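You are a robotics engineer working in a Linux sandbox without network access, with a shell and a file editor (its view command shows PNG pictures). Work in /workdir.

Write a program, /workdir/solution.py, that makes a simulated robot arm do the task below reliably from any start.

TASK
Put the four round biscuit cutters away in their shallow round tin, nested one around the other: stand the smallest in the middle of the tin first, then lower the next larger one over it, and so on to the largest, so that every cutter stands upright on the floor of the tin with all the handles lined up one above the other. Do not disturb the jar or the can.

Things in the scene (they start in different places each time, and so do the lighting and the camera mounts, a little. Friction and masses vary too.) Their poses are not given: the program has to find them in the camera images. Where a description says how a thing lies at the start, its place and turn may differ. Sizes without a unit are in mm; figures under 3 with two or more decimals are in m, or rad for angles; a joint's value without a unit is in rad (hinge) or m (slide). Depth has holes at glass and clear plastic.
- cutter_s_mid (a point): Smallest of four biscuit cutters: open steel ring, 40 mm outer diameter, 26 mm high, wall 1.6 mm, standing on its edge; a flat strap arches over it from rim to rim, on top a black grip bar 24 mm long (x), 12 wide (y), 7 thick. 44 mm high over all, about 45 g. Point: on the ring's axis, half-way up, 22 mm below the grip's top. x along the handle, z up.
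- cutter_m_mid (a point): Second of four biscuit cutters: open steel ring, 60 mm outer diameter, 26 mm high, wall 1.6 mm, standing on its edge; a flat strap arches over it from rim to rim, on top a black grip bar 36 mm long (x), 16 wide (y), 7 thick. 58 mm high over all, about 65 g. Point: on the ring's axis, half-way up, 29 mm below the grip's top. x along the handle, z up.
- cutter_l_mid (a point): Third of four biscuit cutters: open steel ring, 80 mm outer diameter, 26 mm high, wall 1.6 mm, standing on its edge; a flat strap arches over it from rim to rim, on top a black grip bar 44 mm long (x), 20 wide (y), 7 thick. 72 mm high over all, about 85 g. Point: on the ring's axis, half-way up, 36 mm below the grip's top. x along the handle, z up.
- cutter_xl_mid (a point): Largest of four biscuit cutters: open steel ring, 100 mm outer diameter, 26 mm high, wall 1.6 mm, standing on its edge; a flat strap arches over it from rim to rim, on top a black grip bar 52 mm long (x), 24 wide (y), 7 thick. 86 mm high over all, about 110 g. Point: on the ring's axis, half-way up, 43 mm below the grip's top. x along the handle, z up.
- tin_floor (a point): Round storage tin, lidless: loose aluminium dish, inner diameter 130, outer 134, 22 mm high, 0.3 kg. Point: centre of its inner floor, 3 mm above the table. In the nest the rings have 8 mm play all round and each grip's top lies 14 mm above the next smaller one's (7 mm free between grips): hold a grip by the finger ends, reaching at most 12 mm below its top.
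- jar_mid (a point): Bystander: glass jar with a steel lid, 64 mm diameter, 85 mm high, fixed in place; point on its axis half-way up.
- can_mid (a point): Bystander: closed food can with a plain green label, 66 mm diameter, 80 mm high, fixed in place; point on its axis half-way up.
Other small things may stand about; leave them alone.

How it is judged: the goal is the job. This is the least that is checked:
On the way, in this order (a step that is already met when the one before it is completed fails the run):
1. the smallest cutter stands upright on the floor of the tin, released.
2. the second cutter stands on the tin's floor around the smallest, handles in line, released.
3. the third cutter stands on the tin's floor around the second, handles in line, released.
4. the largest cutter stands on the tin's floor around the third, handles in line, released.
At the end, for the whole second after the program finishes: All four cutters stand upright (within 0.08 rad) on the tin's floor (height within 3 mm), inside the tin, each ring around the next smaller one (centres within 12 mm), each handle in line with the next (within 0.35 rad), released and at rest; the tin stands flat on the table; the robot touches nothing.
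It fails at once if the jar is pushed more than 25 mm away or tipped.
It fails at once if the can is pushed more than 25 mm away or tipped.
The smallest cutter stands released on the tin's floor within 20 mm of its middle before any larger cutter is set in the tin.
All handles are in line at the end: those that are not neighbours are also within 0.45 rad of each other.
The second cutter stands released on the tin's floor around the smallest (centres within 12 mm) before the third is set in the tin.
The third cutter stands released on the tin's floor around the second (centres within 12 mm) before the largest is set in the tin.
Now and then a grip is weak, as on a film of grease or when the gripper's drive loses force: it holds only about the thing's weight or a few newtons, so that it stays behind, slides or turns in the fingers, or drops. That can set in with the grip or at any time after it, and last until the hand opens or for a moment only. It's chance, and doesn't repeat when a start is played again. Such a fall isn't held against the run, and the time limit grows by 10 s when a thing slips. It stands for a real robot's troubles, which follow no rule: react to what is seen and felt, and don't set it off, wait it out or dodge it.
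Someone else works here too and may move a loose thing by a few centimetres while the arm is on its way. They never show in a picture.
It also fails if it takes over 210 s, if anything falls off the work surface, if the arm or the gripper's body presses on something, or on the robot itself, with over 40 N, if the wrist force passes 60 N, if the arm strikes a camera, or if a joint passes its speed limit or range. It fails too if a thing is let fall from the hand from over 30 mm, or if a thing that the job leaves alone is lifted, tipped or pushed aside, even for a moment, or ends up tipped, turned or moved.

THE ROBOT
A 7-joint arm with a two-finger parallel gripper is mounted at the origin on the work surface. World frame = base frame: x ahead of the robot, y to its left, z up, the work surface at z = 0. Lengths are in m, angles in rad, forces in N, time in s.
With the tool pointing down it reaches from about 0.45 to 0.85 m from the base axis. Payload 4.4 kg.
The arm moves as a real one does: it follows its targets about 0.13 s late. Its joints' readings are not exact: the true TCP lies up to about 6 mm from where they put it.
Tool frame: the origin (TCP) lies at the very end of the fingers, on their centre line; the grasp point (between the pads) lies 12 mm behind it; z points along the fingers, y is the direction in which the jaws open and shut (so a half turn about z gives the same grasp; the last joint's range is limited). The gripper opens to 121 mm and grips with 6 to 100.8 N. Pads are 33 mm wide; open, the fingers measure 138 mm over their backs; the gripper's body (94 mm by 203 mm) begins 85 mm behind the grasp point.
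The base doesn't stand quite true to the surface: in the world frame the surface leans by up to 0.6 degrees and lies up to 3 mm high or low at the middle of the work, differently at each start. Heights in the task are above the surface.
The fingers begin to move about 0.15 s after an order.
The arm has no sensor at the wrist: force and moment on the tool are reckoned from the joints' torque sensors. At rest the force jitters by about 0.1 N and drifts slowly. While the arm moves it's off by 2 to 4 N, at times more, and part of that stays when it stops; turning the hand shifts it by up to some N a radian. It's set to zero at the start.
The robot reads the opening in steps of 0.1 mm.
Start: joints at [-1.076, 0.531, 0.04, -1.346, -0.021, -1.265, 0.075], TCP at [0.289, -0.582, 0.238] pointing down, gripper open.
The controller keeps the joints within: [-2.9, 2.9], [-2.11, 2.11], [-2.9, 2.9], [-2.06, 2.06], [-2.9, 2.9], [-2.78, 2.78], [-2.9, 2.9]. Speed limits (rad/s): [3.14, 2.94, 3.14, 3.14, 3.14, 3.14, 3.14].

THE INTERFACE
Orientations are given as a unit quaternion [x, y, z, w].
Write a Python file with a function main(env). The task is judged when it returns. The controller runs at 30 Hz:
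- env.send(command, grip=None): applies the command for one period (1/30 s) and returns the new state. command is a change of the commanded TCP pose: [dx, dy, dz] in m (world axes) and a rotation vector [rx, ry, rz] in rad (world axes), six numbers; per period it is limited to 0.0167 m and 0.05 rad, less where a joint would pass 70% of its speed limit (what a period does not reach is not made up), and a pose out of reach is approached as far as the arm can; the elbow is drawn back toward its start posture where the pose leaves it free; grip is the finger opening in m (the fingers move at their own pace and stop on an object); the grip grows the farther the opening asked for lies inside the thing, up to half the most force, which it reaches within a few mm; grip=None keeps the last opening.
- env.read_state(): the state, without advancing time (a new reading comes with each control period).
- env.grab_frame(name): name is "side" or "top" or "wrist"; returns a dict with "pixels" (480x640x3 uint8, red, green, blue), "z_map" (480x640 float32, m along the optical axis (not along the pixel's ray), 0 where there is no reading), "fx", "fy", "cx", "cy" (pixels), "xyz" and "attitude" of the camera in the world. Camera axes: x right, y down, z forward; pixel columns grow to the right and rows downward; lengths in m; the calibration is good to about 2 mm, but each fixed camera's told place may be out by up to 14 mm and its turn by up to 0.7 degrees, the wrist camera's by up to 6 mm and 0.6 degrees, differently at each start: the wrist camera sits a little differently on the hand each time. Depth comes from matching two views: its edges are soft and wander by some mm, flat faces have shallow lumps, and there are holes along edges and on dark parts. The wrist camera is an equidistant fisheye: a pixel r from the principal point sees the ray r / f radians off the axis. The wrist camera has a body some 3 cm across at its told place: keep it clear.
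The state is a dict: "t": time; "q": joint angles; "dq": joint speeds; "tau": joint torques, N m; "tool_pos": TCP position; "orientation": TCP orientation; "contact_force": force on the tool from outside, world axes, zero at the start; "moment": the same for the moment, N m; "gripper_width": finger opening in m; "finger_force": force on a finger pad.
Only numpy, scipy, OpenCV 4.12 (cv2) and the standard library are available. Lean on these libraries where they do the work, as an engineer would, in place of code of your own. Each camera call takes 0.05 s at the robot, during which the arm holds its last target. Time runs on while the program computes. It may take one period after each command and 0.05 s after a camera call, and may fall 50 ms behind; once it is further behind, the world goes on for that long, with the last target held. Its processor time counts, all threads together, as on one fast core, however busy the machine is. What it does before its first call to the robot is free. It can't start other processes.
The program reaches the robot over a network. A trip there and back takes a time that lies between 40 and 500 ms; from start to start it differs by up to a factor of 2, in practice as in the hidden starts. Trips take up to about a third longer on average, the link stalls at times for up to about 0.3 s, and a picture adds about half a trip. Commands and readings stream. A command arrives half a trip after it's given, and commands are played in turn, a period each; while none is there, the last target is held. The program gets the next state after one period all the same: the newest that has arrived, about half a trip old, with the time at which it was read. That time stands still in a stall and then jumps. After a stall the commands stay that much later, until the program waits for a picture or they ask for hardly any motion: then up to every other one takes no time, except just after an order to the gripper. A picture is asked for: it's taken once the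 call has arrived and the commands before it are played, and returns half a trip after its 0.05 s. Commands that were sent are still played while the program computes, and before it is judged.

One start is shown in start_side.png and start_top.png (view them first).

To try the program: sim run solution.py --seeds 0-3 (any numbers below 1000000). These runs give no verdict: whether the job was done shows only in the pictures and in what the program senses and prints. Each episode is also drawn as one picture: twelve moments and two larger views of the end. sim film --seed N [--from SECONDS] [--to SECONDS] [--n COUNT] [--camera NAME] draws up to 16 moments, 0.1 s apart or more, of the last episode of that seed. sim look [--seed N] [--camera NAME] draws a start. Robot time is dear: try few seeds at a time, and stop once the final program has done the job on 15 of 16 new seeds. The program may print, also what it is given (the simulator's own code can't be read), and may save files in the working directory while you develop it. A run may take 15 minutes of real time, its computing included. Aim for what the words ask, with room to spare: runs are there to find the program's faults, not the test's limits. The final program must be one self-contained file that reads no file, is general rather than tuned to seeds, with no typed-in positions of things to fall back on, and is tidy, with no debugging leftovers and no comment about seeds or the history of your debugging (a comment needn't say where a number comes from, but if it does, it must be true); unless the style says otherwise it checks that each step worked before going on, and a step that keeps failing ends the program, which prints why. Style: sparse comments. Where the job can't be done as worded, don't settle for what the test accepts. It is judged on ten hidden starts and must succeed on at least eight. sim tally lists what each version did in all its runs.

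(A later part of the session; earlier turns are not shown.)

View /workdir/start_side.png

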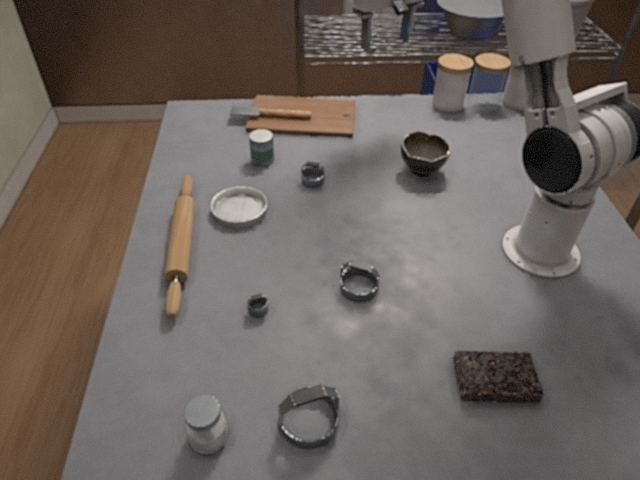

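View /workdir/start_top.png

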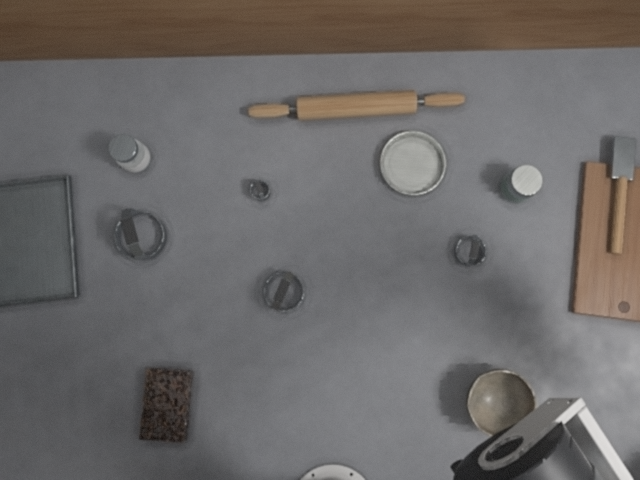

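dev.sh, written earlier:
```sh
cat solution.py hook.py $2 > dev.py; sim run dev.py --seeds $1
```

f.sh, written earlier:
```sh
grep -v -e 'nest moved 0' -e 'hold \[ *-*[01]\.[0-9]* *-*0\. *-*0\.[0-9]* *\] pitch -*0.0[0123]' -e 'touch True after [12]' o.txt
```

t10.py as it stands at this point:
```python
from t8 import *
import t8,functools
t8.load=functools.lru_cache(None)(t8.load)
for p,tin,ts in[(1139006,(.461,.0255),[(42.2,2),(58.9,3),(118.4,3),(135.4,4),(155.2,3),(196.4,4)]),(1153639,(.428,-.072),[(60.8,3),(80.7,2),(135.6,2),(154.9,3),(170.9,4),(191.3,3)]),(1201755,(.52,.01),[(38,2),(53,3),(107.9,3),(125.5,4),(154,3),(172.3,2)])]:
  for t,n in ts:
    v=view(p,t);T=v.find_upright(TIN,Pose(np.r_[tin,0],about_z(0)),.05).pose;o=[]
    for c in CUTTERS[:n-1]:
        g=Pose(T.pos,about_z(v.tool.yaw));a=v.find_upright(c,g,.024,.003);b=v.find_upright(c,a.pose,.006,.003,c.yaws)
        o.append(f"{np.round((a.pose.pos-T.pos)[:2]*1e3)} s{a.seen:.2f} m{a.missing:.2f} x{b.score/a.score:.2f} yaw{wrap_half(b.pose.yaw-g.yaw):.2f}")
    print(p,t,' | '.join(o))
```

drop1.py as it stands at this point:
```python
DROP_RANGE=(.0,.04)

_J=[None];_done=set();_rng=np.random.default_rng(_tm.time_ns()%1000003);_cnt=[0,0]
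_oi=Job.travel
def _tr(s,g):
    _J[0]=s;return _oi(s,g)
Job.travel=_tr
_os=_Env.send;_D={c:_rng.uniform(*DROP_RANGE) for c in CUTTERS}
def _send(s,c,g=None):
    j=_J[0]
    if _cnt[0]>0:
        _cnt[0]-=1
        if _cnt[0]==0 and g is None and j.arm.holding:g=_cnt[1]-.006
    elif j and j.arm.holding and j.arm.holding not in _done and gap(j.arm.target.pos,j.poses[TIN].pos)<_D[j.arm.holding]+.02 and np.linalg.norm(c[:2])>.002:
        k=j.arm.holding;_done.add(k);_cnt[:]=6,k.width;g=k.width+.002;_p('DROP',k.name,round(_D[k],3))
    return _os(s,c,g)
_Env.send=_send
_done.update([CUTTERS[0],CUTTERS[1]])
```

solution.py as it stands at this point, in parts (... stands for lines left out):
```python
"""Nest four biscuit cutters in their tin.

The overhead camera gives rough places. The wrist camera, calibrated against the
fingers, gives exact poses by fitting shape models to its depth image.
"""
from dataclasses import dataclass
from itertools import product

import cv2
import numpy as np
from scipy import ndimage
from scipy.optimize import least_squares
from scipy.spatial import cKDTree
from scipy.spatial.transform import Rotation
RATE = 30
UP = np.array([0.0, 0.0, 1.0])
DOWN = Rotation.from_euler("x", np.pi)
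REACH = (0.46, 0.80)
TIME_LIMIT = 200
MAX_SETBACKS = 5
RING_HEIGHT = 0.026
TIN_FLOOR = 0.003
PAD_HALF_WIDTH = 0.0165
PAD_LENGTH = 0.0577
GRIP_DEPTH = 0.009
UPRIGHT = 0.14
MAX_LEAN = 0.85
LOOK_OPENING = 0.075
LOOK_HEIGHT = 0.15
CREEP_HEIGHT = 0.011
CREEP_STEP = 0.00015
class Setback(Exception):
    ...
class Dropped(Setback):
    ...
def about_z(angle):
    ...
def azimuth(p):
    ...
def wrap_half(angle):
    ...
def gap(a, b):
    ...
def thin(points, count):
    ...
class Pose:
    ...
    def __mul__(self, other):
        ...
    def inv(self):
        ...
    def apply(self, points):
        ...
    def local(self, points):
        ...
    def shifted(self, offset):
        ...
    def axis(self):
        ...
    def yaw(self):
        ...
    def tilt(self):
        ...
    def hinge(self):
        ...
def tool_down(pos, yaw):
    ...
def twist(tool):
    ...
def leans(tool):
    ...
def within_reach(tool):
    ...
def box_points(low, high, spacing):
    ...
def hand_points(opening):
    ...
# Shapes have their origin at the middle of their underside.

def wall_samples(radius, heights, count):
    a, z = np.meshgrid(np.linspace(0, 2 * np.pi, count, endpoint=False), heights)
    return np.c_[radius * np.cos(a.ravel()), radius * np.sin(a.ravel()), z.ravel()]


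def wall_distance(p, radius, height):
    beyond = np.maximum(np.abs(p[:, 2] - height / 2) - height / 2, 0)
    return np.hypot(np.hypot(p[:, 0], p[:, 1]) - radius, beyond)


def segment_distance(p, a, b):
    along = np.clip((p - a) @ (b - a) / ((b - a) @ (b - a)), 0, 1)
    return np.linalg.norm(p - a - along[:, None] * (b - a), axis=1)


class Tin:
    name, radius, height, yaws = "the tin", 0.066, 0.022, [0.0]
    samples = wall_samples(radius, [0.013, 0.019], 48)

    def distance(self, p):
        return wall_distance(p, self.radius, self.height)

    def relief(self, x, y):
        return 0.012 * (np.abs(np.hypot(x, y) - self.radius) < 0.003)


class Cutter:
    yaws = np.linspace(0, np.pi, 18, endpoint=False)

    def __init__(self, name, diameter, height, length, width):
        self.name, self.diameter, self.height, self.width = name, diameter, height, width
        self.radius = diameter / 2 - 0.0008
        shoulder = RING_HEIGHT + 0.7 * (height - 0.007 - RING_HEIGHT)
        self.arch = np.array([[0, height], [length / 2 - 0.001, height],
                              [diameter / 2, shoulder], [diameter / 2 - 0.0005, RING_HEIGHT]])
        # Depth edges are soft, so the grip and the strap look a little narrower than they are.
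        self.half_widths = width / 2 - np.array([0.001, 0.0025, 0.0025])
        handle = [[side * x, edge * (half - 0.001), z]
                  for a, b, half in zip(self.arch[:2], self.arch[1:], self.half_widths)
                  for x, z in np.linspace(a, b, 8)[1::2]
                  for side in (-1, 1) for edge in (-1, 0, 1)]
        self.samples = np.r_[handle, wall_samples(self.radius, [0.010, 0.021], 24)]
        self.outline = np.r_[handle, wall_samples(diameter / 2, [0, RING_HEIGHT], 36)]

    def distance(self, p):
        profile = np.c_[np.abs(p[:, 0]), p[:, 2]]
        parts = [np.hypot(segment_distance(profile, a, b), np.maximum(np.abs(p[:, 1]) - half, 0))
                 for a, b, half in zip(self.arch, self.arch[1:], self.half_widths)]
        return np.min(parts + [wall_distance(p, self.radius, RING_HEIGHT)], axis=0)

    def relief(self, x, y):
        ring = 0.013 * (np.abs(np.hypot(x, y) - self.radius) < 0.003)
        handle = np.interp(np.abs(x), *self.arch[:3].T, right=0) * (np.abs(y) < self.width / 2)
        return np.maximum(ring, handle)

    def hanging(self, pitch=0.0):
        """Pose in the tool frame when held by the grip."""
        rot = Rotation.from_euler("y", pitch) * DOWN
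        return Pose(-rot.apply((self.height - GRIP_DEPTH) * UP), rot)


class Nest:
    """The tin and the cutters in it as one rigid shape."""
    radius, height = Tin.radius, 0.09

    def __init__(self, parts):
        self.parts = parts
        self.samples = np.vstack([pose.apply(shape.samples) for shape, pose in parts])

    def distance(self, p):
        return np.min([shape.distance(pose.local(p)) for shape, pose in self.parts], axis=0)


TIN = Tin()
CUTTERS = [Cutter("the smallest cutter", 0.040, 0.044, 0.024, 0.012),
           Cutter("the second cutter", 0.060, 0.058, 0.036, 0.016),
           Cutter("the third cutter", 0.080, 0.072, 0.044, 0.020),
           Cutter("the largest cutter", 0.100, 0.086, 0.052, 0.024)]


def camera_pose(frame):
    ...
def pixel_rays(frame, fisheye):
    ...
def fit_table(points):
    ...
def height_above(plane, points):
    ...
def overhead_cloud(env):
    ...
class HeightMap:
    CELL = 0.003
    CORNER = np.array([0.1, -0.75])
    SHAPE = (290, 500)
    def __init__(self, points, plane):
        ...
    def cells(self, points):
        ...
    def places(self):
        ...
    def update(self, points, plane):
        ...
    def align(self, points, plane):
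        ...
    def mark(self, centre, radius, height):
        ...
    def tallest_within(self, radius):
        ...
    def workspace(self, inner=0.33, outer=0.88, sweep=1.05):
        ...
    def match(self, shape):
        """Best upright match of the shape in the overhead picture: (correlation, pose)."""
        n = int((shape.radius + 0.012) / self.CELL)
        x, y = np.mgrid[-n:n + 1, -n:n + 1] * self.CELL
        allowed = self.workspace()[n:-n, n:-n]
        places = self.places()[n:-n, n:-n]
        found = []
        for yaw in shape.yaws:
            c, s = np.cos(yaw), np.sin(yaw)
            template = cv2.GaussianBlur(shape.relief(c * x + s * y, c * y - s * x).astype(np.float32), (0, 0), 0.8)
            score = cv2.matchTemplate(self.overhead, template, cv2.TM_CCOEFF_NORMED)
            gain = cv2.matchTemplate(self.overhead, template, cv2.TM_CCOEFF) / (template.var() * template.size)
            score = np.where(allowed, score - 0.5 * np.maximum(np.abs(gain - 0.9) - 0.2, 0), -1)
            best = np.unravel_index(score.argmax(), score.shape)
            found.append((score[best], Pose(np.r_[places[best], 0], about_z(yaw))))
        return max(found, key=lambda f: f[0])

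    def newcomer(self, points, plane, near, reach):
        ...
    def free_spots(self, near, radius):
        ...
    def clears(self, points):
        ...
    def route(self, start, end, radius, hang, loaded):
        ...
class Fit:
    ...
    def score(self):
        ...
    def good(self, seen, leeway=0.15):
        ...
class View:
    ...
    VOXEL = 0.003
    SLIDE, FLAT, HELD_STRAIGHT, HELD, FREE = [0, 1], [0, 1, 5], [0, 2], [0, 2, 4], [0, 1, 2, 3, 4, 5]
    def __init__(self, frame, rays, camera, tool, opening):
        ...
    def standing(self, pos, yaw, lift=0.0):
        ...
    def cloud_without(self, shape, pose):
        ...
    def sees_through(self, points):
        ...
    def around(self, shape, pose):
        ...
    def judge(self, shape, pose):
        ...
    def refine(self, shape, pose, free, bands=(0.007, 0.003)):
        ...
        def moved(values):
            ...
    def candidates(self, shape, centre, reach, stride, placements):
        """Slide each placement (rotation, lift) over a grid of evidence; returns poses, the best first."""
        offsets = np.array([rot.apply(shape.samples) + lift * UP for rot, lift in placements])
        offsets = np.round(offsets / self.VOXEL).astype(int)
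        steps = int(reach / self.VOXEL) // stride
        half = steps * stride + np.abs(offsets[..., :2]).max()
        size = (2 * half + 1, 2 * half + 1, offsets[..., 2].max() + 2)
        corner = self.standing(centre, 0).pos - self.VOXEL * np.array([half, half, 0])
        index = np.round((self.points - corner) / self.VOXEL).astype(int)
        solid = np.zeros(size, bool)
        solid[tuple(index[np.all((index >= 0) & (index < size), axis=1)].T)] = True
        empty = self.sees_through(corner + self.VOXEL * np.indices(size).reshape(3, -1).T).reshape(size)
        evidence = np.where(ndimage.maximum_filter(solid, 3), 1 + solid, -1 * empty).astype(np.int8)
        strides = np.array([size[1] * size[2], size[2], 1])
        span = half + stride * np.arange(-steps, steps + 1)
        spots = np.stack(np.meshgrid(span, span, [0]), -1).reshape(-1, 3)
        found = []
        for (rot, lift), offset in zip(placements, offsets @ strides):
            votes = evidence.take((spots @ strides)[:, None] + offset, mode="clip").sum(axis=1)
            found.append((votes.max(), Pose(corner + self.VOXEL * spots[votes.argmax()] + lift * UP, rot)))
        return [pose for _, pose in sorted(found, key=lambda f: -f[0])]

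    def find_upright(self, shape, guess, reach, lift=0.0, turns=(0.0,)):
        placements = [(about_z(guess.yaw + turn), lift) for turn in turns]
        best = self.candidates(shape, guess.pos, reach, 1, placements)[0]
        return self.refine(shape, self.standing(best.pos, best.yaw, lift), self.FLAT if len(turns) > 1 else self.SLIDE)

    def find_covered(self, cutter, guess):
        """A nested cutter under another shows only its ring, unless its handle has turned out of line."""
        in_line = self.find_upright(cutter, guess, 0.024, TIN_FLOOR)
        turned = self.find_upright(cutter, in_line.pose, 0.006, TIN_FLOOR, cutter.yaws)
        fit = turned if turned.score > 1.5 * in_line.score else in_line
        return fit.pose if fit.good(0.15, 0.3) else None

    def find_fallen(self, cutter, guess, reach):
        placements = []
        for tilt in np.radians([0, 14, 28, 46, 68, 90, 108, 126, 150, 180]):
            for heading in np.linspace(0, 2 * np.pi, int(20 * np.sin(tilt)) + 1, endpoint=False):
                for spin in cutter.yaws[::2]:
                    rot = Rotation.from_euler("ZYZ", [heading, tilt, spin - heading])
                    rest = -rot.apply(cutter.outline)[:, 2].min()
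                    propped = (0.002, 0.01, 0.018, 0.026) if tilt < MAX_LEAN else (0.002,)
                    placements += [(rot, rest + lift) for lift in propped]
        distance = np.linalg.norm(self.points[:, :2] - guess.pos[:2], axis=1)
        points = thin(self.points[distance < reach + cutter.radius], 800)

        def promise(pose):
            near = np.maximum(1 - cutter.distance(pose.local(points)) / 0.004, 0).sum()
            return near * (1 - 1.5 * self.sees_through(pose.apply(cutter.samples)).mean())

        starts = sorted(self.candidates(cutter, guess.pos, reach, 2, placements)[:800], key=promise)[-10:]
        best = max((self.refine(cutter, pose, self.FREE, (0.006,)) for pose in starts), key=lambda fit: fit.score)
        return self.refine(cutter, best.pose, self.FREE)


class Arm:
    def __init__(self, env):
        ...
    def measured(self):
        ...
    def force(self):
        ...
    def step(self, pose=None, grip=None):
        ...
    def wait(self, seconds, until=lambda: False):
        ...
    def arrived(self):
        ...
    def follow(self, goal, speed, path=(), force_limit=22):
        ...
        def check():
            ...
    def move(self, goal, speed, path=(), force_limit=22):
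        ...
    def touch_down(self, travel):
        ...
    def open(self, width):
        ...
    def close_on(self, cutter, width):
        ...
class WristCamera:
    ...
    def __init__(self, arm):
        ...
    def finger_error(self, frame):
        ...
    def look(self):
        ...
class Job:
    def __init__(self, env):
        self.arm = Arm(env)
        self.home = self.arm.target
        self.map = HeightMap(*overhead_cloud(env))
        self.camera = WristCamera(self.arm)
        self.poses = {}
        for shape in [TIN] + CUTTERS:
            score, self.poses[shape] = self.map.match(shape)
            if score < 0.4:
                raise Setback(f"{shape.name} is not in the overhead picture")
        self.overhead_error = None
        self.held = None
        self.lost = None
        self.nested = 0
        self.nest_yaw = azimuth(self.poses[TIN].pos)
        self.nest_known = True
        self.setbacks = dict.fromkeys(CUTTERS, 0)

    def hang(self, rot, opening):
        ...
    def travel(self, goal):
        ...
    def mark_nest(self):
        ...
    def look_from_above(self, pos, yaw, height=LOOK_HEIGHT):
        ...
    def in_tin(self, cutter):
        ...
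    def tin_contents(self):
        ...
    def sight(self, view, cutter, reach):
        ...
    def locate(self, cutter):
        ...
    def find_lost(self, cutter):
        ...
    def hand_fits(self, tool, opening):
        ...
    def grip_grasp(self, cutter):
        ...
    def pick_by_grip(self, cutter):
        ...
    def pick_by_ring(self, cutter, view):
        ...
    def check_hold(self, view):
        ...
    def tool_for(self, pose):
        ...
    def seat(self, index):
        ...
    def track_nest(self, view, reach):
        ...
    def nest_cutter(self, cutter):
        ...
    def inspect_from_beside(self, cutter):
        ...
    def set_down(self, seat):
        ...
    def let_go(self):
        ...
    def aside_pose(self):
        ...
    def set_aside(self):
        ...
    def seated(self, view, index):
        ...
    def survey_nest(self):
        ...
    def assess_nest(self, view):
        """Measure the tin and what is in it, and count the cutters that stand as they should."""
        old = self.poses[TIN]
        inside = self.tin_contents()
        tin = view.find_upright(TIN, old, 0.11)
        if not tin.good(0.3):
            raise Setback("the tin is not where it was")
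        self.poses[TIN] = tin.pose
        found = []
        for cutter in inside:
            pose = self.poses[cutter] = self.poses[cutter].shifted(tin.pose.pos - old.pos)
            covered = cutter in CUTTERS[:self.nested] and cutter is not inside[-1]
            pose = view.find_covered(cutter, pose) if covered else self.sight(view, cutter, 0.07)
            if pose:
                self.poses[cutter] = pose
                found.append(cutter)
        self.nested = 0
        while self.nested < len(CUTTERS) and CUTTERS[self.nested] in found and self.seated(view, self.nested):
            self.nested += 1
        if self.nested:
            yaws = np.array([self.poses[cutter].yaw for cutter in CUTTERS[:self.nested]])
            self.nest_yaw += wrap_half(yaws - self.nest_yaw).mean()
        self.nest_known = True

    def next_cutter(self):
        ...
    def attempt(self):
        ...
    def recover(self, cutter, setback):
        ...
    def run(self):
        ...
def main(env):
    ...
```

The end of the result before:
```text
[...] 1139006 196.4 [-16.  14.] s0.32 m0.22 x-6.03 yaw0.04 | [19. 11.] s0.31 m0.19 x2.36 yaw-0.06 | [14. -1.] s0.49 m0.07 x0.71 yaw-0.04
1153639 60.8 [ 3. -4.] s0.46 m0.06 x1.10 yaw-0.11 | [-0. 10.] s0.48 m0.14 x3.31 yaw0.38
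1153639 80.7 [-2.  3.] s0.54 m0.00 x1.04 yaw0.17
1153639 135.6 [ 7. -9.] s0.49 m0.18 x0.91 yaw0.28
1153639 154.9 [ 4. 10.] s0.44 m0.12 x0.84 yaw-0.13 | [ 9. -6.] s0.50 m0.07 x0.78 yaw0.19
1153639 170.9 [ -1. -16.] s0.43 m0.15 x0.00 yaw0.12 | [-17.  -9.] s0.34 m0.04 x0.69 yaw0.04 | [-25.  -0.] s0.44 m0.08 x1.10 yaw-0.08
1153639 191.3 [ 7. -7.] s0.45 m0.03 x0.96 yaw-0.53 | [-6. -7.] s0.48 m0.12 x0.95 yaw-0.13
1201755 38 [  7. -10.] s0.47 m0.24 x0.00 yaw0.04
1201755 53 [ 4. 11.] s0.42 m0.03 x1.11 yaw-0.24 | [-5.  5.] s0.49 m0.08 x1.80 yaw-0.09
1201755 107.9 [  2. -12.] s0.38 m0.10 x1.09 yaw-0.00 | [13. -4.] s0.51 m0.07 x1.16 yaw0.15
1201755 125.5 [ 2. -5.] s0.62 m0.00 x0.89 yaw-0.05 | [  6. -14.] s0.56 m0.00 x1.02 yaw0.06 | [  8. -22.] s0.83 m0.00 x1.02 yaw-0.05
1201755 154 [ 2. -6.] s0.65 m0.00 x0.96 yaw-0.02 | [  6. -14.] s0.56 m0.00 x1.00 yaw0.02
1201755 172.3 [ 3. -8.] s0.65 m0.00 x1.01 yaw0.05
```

```bash
cd /workdir; python3 - <<'E'
s=open('solution.py').read()
def rep(a,b):
    global s
    assert s.count(a)==1,a
    s=s.replace(a,b)
def between(a,b,new):
    global s
    i=s.index(a);j=s.index(b,i);s=s[:i]+new+s[j:]
between("def wall_distance","def segment_distance","")
between("class Tin:","class Cutter",'''class Ring:
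    yaws = [0.0]

    def __init__(self, name, radius, height):
        self.name, self.radius, self.height = name, radius, height
        self.samples = wall_samples(radius, [height - 0.009, height - 0.003], 48)

    def distance(self, p):
        beyond = np.maximum(np.abs(p[:, 2] - self.height / 2) - self.height / 2, 0)
        return np.hypot(np.hypot(p[:, 0], p[:, 1]) - self.radius, beyond)

    def relief(self, x, y):
        """Heights as the overhead camera reads them: a thin wall shows at about half its height."""
        return self.height / 2 * (np.abs(np.hypot(x, y) - self.radius) < 0.003)


''')
rep("        self.radius = diameter / 2 - 0.0008\n","        self.radius = diameter / 2 - 0.0008\n        self.ring = Ring(name, self.radius, RING_HEIGHT)\n")
rep("[wall_distance(p, self.radius, RING_HEIGHT)]","[self.ring.distance(p)]")
rep("        ring = 0.013 * (np.abs(np.hypot(x, y) - self.radius) < 0.003)\n","")
rep("np.maximum(ring, handle)","np.maximum(self.ring.relief(x, y), handle)")
rep("    radius, height = Tin.radius, 0.09\n","")
rep("        self.parts = parts\n","        self.parts = parts\n        self.radius = max(shape.radius for shape, _ in parts)\n        self.height = max(shape.height for shape, _ in parts)\n")
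rep("TIN = Tin()",'TIN = Ring("the tin", 0.066, 0.022)')
open('solution.py','w').write(s)
E
python3 - <<'E'
s=open('/workdir/t10.py').read()
s=s[:s.index("        g=Pose")]+'''        g=Pose(T.pos,about_z(v.tool.yaw));a=v.find_upright(c.ring,g,.024,.003)
        P=v.around(c,a.pose);P=P[height_above(v.plane,P)>.036];Y=np.arange(-1.5,1.6,.1)
        N=[np.sum(c.distance(Pose(a.pose.pos,a.pose.rot*about_z(y)).local(P))<.001) for y in Y]
        o.append(f"{np.round((a.pose.pos-T.pos)[:2]*1e3)} s{a.seen:.2f} m{a.missing:.2f} n0 {N[15]} max {max(N)} yaw{Y[np.argmax(N)]:.1f}")
    print(p,t,' | '.join(o))
'''
open('/workdir/t10.py','w').write(s)
E
OPENBLAS_NUM_THREADS=1 python3 t10.py
```

```text
1139006 42.2 [-1. -0.] s0.76 m0.00 n0 0 max 7 yaw0.9
1139006 58.9 [ 2. 10.] s0.52 m0.08 n0 0 max 15 yaw0.7 | [ 9. -5.] s0.70 m0.00 n0 79 max 80 yaw0.1
1139006 118.4 [23.  0.] s0.61 m0.19 n0 0 max 1 yaw0.1 | [-0. -0.] s0.77 m0.00 n0 0 max 12 yaw-0.5
1139006 135.4 [  8. -24.] s0.70 m0.09 n0 0 max 7 yaw-1.3 | [10.  6.] s0.70 m0.07 n0 17 max 20 yaw-0.7 | [-4.  3.] s0.80 m0.00 n0 63 max 69 yaw-0.1
1139006 155.2 [17.  3.] s0.57 m0.11 n0 1 max 7 yaw-1.0 | [ 0. -1.] s0.79 m0.00 n0 33 max 41 yaw0.1
1139006 196.4 [-21. -21.] s0.60 m0.02 n0 1 max 1 yaw-1.2 | [ 0. -0.] s0.71 m0.00 n0 0 max 6 yaw-0.7 | [1. 1.] s0.79 m0.00 n0 0 max 12 yaw0.3
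1153639 60.8 [20. 17.] s0.55 m0.18 n0 26 max 26 yaw-0.2 | [-0. 11.] s0.58 m0.00 n0 149 max 315 yaw0.4
1153639 80.7 [-1.  3.] s0.60 m0.00 n0 105 max 108 yaw0.1
1153639 135.6 [-1. -0.] s0.77 m0.00 n0 0 max 5 yaw-0.6
1153639 154.9 [ 6. 20.] s0.67 m0.06 n0 0 max 2 yaw-1.5 | [-0. -0.] s0.79 m0.00 n0 0 max 8 yaw-0.5
1153639 170.9 [19. 20.] s0.56 m0.16 n0 0 max 0 yaw-1.5 | [-10.  -0.] s0.69 m0.00 n0 0 max 8 yaw-0.6 | [-13.   1.] s0.78 m0.00 n0 1 max 19 yaw0.4
1153639 191.3 [ 8. -3.] s0.65 m0.06 n0 1 max 3 yaw-0.6 | [-10.  -0.] s0.77 m0.00 n0 1 max 11 yaw-0.4
1201755 38 [-1. -1.] s0.76 m0.00 n0 0 max 6 yaw0.7
1201755 53 [-10. -22.] s0.64 m0.11 n0 0 max 1 yaw-1.5 | [-8.  2.] s0.76 m0.00 n0 51 max 57 yaw-0.1
1201755 107.9 [-1. -1.] s0.60 m0.00 n0 0 max 3 yaw-0.7 | [-0. -2.] s0.79 m0.00 n0 0 max 12 yaw0.4
1201755 125.5 [3. 5.] s0.44 m0.18 n0 0 max 52 yaw-1.3 | [  7. -15.] s0.62 m0.00 n0 248 max 248 yaw0.0 | [  9. -22.] s0.82 m0.00 n0 1482 max 1482 yaw-0.1
1201755 154 [ 6. -2.] s0.50 m0.04 n0 96 max 101 yaw-0.1 | [  7. -15.] s0.66 m0.00 n0 257 max 257 yaw0.0
1201755 172.3 [ 3. -8.] s0.57 m0.00 n0 130 max 134 yaw0.1
```

```bash
cd /workdir; python3 - <<'E'
s=open('solution.py').read()
def rep(a,b):
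    global s
    assert s.count(a)==1,a
    s=s.replace(a,b)
def between(a,b,new):
    global s
    i=s.index(a);j=s.index(b,i);s=s[:i]+new+s[j:]
between("    def find_covered(","    def find_fallen",'''    def find_inside(self, cutter, centre, yaw):
        """A cutter nested in the next larger one shows only its ring, unless its handle has turned out of line."""
        inside = copy(self)
        inside.points = self.points[np.linalg.norm(self.points[:, :2] - centre[:2], axis=1) < cutter.radius + 0.007]
        fit = inside.find_upright(cutter.ring, Pose(centre, about_z(yaw)), 0.0095, TIN_FLOOR)
        if not fit.good(0.35, 0.3):
            return None
        handle = inside.points[height_above(self.plane, inside.points) > RING_HEIGHT + 0.01]
        poses = [self.standing(fit.pose.pos, yaw + turn, TIN_FLOOR) for turn in np.linspace(0, np.pi, 32)]
        counts = [np.sum(cutter.distance(pose.local(handle)) < 0.001) for pose in poses]
        return poses[np.argmax(counts) if max(counts) > 40 + 1.3 * counts[0] else 0]

''')
rep("from dataclasses","from copy import copy\nfrom dataclasses")
between("        found = []\n        for cutter in inside","        self.nested = 0\n        while",'''        found, outer = [], None
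        for cutter in reversed(inside):
            self.poses[cutter] = self.poses[cutter].shifted(tin.pose.pos - old.pos)
            pose = None
            if outer and outer.tilt < UPRIGHT:
                pose = view.find_inside(cutter, outer.pos, self.poses[cutter].yaw)
            outer = pose or self.sight(view, cutter, 0.07)
            if outer:
                self.poses[cutter] = outer
                found.append(cutter)
''')
open('solution.py','w').write(s)
t=open('t10.py').read()
t=t[:t.index("    for c in CUTTERS[:n-1]")]+'''    c=CUTTERS[n-1];g=Pose(T.pos,about_z(v.tool.yaw));f=v.find_upright(c,g,.05,.003,c.yaws);q=f.pose
    if not f.good(.7):continue
    o.append(f"{np.round((q.pos-T.pos)[:2]*1e3)}")
    for c in CUTTERS[:n-1][::-1]:
        q=v.find_inside(c,q.pos,g.yaw)
        if q is None:o.append('NONE');break
        o.append(f"{np.round((q.pos-T.pos)[:2]*1e3)} s{last[0].seen:.2f} m{last[0].missing:.2f} yaw {wrap_half(q.yaw-g.yaw):.2f}")
    print(p,t,' | '.join(o))
'''
t=t.replace("for p,tin","last=[0];oj=View.judge\ndef j(s,*a):last[0]=oj(s,*a);return last[0]\nView.judge=j\nfor p,tin")
open('t10.py','w').write(t)
E
OPENBLAS_NUM_THREADS=1 python3 t10.py
```

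```text
1139006 42.2 [-2.  0.] | [-2. -0.] s0.76 m0.00 yaw 0.00
1139006 58.9 [  9. -10.] | [ 9. -5.] s0.70 m0.00 yaw 0.00 | NONE
1139006 118.4 [0. 0.] | [-0. -0.] s0.77 m0.00 yaw 0.00 | [ 1. -1.] s0.64 m0.00 yaw 0.00
1139006 135.4 [-10.   1.] | [-4.  3.] s0.76 m0.00 yaw 0.00 | [ 0. -1.] s0.61 m0.00 yaw 0.00 | [ 1. -1.] s0.39 m0.00 yaw 0.00
1139006 155.2 [-5.  3.] | [-0. -0.] s0.77 m0.00 yaw 0.00 | [ 1. -1.] s0.52 m0.00 yaw 0.00
1139006 196.4 [1. 1.] | [1. 1.] s0.79 m0.00 yaw 0.00 | [ 0. -0.] s0.71 m0.00 yaw 0.00 | [ 1. -1.] s0.43 m0.00 yaw 0.00
1153639 60.8 [-1. 19.] | [-0. 12.] s0.62 m0.00 yaw 0.41 | NONE
1153639 80.7 [-1. 12.] | [-2.  5.] s0.67 m0.00 yaw 0.00
1153639 135.6 [-1. -0.] | [-1. -0.] s0.77 m0.00 yaw 0.00
1153639 154.9 [-0. -0.] | [-0. -0.] s0.79 m0.00 yaw 0.00 | [-0. -0.] s0.62 m0.00 yaw 0.00
1153639 170.9 [-6. -1.] | [-13.   1.] s0.78 m0.00 yaw 0.00 | [-10.  -0.] s0.69 m0.00 yaw 0.00 | [-3. -0.] s0.39 m0.00 yaw 0.00
1153639 191.3 [-13.   1.] | [-10.  -0.] s0.77 m0.00 yaw 0.00 | [-2. -0.] s0.59 m0.00 yaw 0.00
1201755 38 [ 0. -2.] | [-1. -1.] s0.76 m0.00 yaw -0.00
1201755 53 [-15.  -1.] | [-8.  1.] s0.71 m0.00 yaw -0.00 | [-2.  0.] s0.58 m0.00 yaw -0.00
1201755 107.9 [ 1. -2.] | [-0. -2.] s0.78 m0.00 yaw -0.00 | [-1. -1.] s0.61 m0.00 yaw -0.00
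1201755 154 [  8. -22.] | [  8. -16.] s0.66 m0.00 yaw -0.00 | NONE
1201755 172.3 [  6. -16.] | [ 3. -9.] s0.53 m0.00 yaw -0.00
```

```bash
cd /workdir; sed -i 's/if not fit.good(0.35, 0.3):/if not fit.good(0.18, 0.6):/' solution.py; OPENBLAS_NUM_THREADS=1 python3 t10.py | grep -e 58.9 -e 60.8 -e ' 154 '
(echo "DROP_RANGE=(.0,.04)"; cat drop.py; echo "_done.update([CUTTERS[i] for i in _rng.permutation(4)[:2]])") > drop1.py
sh dev.sh 17-19 drop1.py > o.txt; sh f.sh
```

```text
1139006 58.9 [  9. -10.] | [ 9. -5.] s0.70 m0.00 yaw 0.00 | [ 2. -2.] s0.34 m0.00 yaw 0.00
1153639 60.8 [-1. 19.] | [-0. 12.] s0.62 m0.00 yaw 0.41 | [-1.  5.] s0.29 m0.00 yaw 0.00
1201755 154 [  8. -22.] | [  8. -16.] s0.66 m0.00 yaw -0.00 | [ 12. -21.] s0.26 m0.03 yaw -0.00
seed 17: ran (121.47 s, 2.0 s of it while the program computed)
  peaks (forces smoothed over 0.04 s; joint_speed as a share of its limit): {'wrist_N': 7.75, 'joint_speed': 0.23}
  printed:
    [4.2] locate smallest [399.8, -316.6, -2.8] yaw -0.241 tilt 0.048 seen 0.94 miss 0.00
    [11.5] DROP the smallest cutter 0.022
    12.1 s: the smallest cutter slipped out of the fingers
    [17.8] locate smallest [658.8, -206.8, 1.2] yaw -0.128 tilt 0.031 seen 0.96 miss 0.00
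    [17.8] found [658.8, -206.8, 1.2] yaw -0.128 tilt 0.031
    [19.2] survey 0 [([-18.3, -4.6, 3.1], 0.13, 0.03)] seen 0.95 miss 0.00
    [20.7] locate smallest [658.7, -207.0, 1.2] yaw -0.123 tilt 0.039 seen 0.95 miss 0.00
    [27.9]   nest moved 1.6 seen 0.65 miss 0.00
    [36.9] survey 1 [([-0.6, -0.0, 2.9], 0.0, 0.04)] seen 0.96 miss 0.00
    [40.0] locate second [602.8, 214.2, 1.2] yaw 0.166 tilt 0.016 seen 0.94 miss 0.00
    [58.6] survey 2 [([-1.5, 0.4, 3.0], 0.01, 0.01), ([-1.4, 0.3, 2.7], -0.01, 0.02)] seen 0.76 miss 0.00
    [61.9] locate third [488.5, 128.5, 0.7] yaw -0.008 tilt 0.007 seen 0.92 miss 0.00
    [69.3] DROP the third cutter 0.023
    70.0 s: the third cutter slipped out of the fingers
    [75.3] locate third [690.6, -213.3, 0.9] yaw -0.248 tilt 0.008 seen 0.88 miss 0.00
    [75.3] found [690.6, -213.3, 0.9] yaw -0.248 tilt 0.008
    [77.0] survey 2 [([2.1, -3.2, 3.0], 0.01, 0.01), ([8.0, -7.8, 3.0], -0.01, 0.01), ([12.6, -10.1, 2.8], 0.03, 0.01)] seen 0.44 miss 0.06
    [78.5] locate third [690.4, -213.1, 0.9] yaw -0.234 tilt 0.003 seen 0.85 miss 0.00
    [86.9] survey 2 [([2.6, -0.7, 3.0], 0.0, 0.01), ([8.5, -7.2, 1.5], -0.0, 0.01), ([13.8, -9.1, 2.6], 0.02, 0.0)] seen 0.58 miss 0.00
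    [98.8] survey 3 [([1.9, -2.4, 3.0], 0.0, 0.01), ([8.0, -7.8, 3.0], -0.0, 0.01), ([5.7, -6.0, 2.7], -0.0, 0.01)] seen 0.54 miss 0.00
    [101.4] locate largest [438.2, -27.2, -0.4] yaw -0.917 tilt 0.006 seen 0.94 miss 0.00
    [120.0] survey 4 [([1.8, -2.8, 3.0], 0.0, 0.01), ([7.8, -7.7, 3.0], 0.0, 0.01), ([6.1, -5.9, 3.0], 0.0, 0.01), ([4.3, -4.5, 2.7], -0.01, 0.0)] seen 0.41 miss 0.00
    Done: all four cutters are nested in the tin.
    d/run_1743114.pkl
seed 18: ran (174.87 s, 5.19 s of it while the program computed)
  peaks (forces smoothed over 0.04 s; joint_speed as a share of its limit): {'wrist_N': 12.74, 'joint_speed': 0.47}; upsets: ['cutter_s was moved 35 mm at 3.5 s']
  printed:
    [5.3] locate smallest [681.8, -113.0, 0.3] yaw -0.668 tilt 0.023 seen 0.94 miss 0.00
    [13.8]   nest moved 2.1 seen 0.71 miss 0.00
    [15.3]   nest moved 1.4 seen 0.65 miss 0.00
    [22.4] survey 1 [([0.5, 0.1, 3.1], 0.0, 0.05)] seen 0.95 miss 0.00
    [24.7] locate second [644.2, 156.1, 0.6] yaw 0.115 tilt 0.011 seen 0.93 miss 0.00
    [30.6] DROP the second cutter 0.013
    31.2 s: the second cutter slipped out of the fingers
    [35.9] locate second [458.0, 241.1, 2.6] yaw 0.542 tilt 0.035 seen 0.92 miss 0.00
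    [35.9] found [458.0, 241.1, 2.6] yaw 0.542 tilt 0.035
    [37.1] survey 2 [([-5.6, 0.6, 3.0], -0.05, 0.01), ([-11.6, 2.5, 2.7], 0.05, 0.03)] seen 0.69 miss 0.00
    [39.2] locate third [496.4, 0.5, -0.6] yaw 0.370 tilt 0.017 seen 0.92 miss 0.00
    [55.4] survey 3 [([-5.2, 0.4, 3.0], -0.04, 0.01), ([-11.4, 2.3, 2.9], 0.05, 0.01), ([-7.5, 1.8, 2.7], -0.01, 0.01)] seen 0.58 miss 0.00
    [58.7] locate largest [459.8, -258.4, -1.2] yaw -0.762 tilt 0.010 seen 0.94 miss 0.00
    [66.0] DROP the largest cutter 0.034
    66.5 s: the largest cutter slipped out of the fingers
    [72.1]   fallen? the largest cutter [489.7, 203.7, 60.4] yaw 0.546 tilt 2.169 0.8541666666666666 0.0
    [72.1] locate largest [489.7, 203.7, 60.4] yaw 0.546 tilt 2.169 seen 0.85 miss 0.00
    [72.1] found [489.7, 203.7, 60.4] yaw 0.546 tilt 2.169
    [74.5]   fallen? the largest cutter [490.4, 202.5, 59.7] yaw 0.519 tilt 2.161 0.6458333333333334 0.0
    [74.6] survey 1 [([-5.7, 5.0, 2.9], 0.0, 0.01), ([-9.8, 13.1, 2.9], 0.09, 0.01), ([-12.8, 18.7, 2.5], 0.13, 0.01), ([21.2, -36.3, 59.9], 0.05, 2.16)] seen 0.31 miss 0.00
    [76.8]   fallen? the largest cutter [489.6, 204.2, 60.7] yaw 0.536 tilt 2.167 0.8541666666666666 0.0
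    [76.8] locate largest [489.6, 204.3, 60.7] yaw 0.541 tilt 2.167 seen 0.85 miss 0.00
    [84.9] ring pick [492.7, 198.9, 170.0] yaw -1.037 tilt 2.292 [-0.2   0.67  0.28 -1.57  0.57 -1.41  0.86]
    [84.9] aside [596.5, 106.5, 30.1] yaw -1.465 tilt 2.292 cutter tilt 0.47
    [95.3]   touch after 12.0
    [97.5] set aside
    [100.7] survey 1 [([-6.2, 5.7, 2.9], 0.0, 0.01), ([-10.3, 13.1, 2.9], 0.09, 0.01), ([-13.0, 18.6, 2.5], 0.12, 0.02)] seen 0.30 miss 0.01
    [101.9] locate third [456.5, 257.9, 2.5] yaw 0.570 tilt 0.020 seen 0.85 miss 0.00
    [107.4] aside [476.5, 391.5, 63.0] yaw 0.688 tilt 3.128 cutter tilt 0.00
    [115.4] set aside
    [117.4] survey 1 [([-6.3, 5.4, 2.9], 0.0, 0.01), ([-10.1, 11.4, 2.7], -0.0, 0.04)] seen 0.47 miss 0.00
    [118.6] locate second [459.6, 250.9, 2.6] yaw 0.477 tilt 0.027 seen 0.89 miss 0.00
    [125.9] survey 1 [([-5.7, 6.0, 1.5], 0.0, 0.03), ([-10.2, 13.4, 1.9], -0.06, 0.03)] seen 0.89 miss 0.00
    [127.7]   nest moved 1.4 seen 0.52 miss 0.00
    [129.7]   nest moved 1.0 seen 0.43 miss 0.00
    [133.4]   touch after 12.0
    [136.6] survey 2 [([-5.7, 5.2, 2.9], -0.01, 0.01), ([-3.7, 2.8, 2.9], 0.01, 0.04)] seen 0.76 miss 0.00
    [138.6] locate third [478.1, 391.1, -0.5] yaw 0.679 tilt 0.016 seen 0.94 miss 0.00
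    [154.3] survey 3 [([-6.1, 5.0, 2.9], -0.01, 0.01), ([-4.1, 3.4, 3.0], 0.01, 0.01), ([-1.0, 1.2, 2.6], 0.0, 0.01)] seen 0.50 miss 0.00
    [156.7] locate largest [600.8, 104.0, 0.3] yaw 0.120 tilt 0.010 seen 0.94 miss 0.00
    [173.4] survey 4 [([-5.8, 4.8, 2.9], -0.01, 0.01), ([-3.8, 3.0, 3.0], 0.0, 0.01), ([-0.4, 1.0, 3.0], 0.0, 0.01), ([0.4, 0.1, 2.6], 0.01, 0.01)] seen 0.40 miss 0.00
    Done: all four cutters are nested in the tin.
    d/run_1991430.pkl
seed 19: ran (163.26 s, 7.63 s of it while the program computed)
  peaks (forces smoothed over 0.04 s; joint_speed as a share of its limit): {'wrist_N': 8.96, 'joint_speed': 0.41}
  printed:
    [6.1] locate smallest [627.4, 138.6, 0.0] yaw -0.735 tilt 0.035 seen 0.94 miss 0.00
    [12.3] DROP the smallest cutter 0.03
    12.9 s: the smallest cutter slipped out of the fingers
    [17.9] locate smallest [476.2, 6.3, 1.6] yaw -0.250 tilt 0.035 seen 0.97 miss 0.00
    [17.9] found [476.2, 6.3, 1.6] yaw -0.250 tilt 0.035
    [19.1] survey 0 [([18.0, -3.3, 2.8], -0.29, 0.06)] seen 0.96 miss 0.00
    [20.6] locate smallest [476.4, 6.0, 1.8] yaw -0.240 tilt 0.048 seen 0.96 miss 0.00
    24.9 s: the smallest cutter slipped out of the fingers
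    [30.1] locate smallest [474.9, 5.9, 1.6] yaw -0.250 tilt 0.029 seen 0.96 miss 0.00
    [30.1] found [474.9, 5.9, 1.6] yaw -0.250 tilt 0.029
    [31.3] survey 0 [([17.2, -4.5, 2.7], -0.32, 0.06)] seen 0.96 miss 0.00
    [32.7] locate smallest [475.4, 4.5, 1.8] yaw -0.258 tilt 0.046 seen 0.94 miss 0.00
    [39.4]   nest moved 1.0 seen 0.67 miss 0.00
    [47.9] survey 1 [([-0.2, -0.4, 2.8], 0.0, 0.04)] seen 0.93 miss 0.00
    [50.4] locate second [463.1, -243.7, -2.9] yaw 0.058 tilt 0.022 seen 0.95 miss 0.00
    [66.8] survey 2 [([-0.3, -0.6, 3.0], 0.0, 0.01), ([0.4, -1.2, 2.6], -0.0, 0.04)] seen 0.72 miss 0.00
    [69.1] locate third [623.0, -147.5, -1.7] yaw -0.120 tilt 0.014 seen 0.93 miss 0.00
    [85.6] survey 3 [([-0.1, -0.2, 3.0], -0.0, 0.01), ([0.3, -0.5, 3.0], -0.01, 0.01), ([1.5, -0.6, 2.6], 0.01, 0.03)] seen 0.64 miss 0.00
    [87.9] locate largest [461.4, 294.0, -0.3] yaw 0.178 tilt 0.016 seen 0.94 miss 0.00
    [94.4] DROP the largest cutter 0.026
    95.0 s: the largest cutter slipped out of the fingers
    [100.5]   fallen? the largest cutter [459.4, 4.3, 16.0] yaw 0.035 tilt 0.297 0.8333333333333334 0.0
    [100.5] locate largest [459.4, 4.3, 16.0] yaw 0.035 tilt 0.297 seen 0.83 miss 0.00
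    [100.5] found [459.4, 4.3, 16.0] yaw 0.035 tilt 0.297
    [102.4]   fallen? the largest cutter [459.2, 4.7, 15.9] yaw 0.037 tilt 0.294 0.8645833333333334 0.0
    [103.3]   fallen? the third cutter [460.4, -6.2, 1.4] yaw 0.052 tilt 0.038 0.71875 0.0
    [104.3]   fallen? the second cutter [455.6, -14.1, 16.7] yaw 0.036 tilt 0.172 0.6875 0.052083333333333336
    [105.3]   fallen? the smallest cutter [466.4, -3.4, 30.2] yaw 0.023 tilt 0.074 0.5416666666666666 0.19791666666666666
    [105.3] survey 0 [([0.3, -4.9, 3.2], -0.02, 0.18), ([-3.0, -25.1, 17.9], -0.01, 0.17), ([1.7, -16.4, 2.6], 0.0, 0.03), ([0.6, -6.2, 17.1], -0.01, 0.29)] seen 0.54 miss 0.20
    [107.1]   fallen? the largest cutter [459.1, 4.5, 16.0] yaw 0.032 tilt 0.298 0.8541666666666666 0.0
    [107.1] locate largest [459.1, 4.5, 16.0] yaw 0.032 tilt 0.298 seen 0.85 miss 0.00
    [113.0] aside [536.5, 151.5, 77.6] yaw 0.275 tilt 3.139 cutter tilt 0.00
    [121.8] set aside
    [123.8] survey 2 [([-0.3, -1.8, 3.0], -0.0, 0.01), ([0.4, -10.0, 3.0], 0.0, 0.01), ([1.6, -14.7, 2.7], 0.03, 0.02)] seen 0.31 miss 0.00
    [125.1] locate third [460.2, -4.2, 1.4] yaw 0.077 tilt 0.017 seen 0.90 miss 0.00
    [132.4] survey 2 [([-0.4, 0.1, 3.0], -0.01, 0.01), ([1.2, -9.3, 1.5], 0.01, 0.02), ([1.7, -14.2, 1.8], 0.03, 0.01)] seen 0.51 miss 0.00
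    [143.3] survey 3 [([-0.7, -2.6, 3.0], -0.01, 0.01), ([0.5, -10.0, 3.0], 0.02, 0.01), ([0.9, -6.7, 2.5], -0.01, 0.02)] seen 0.35 miss 0.05
    [145.3] locate largest [538.7, 151.4, -0.5] yaw 0.275 tilt 0.019 seen 0.95 miss 0.00
    [161.8] survey 4 [([-0.6, -3.1, 3.0], -0.0, 0.01), ([0.7, -9.6, 3.0], 0.02, 0.01), ([1.4, -6.7, 3.0], -0.0, 0.01), ([1.6, -4.0, 2.5], -0.01, 0.02)] seen 0.27 miss 0.14
    Done: all four cutters are nested in the tin.
    d/run_1935720.pkl
seed 17 drawn, picture: /workdir/pics/film_31_17.png
seed 18 drawn, picture: /workdir/pics/film_31_18.png
seed 19 drawn, picture: /workdir/pics/film_31_19.png
3 run
```

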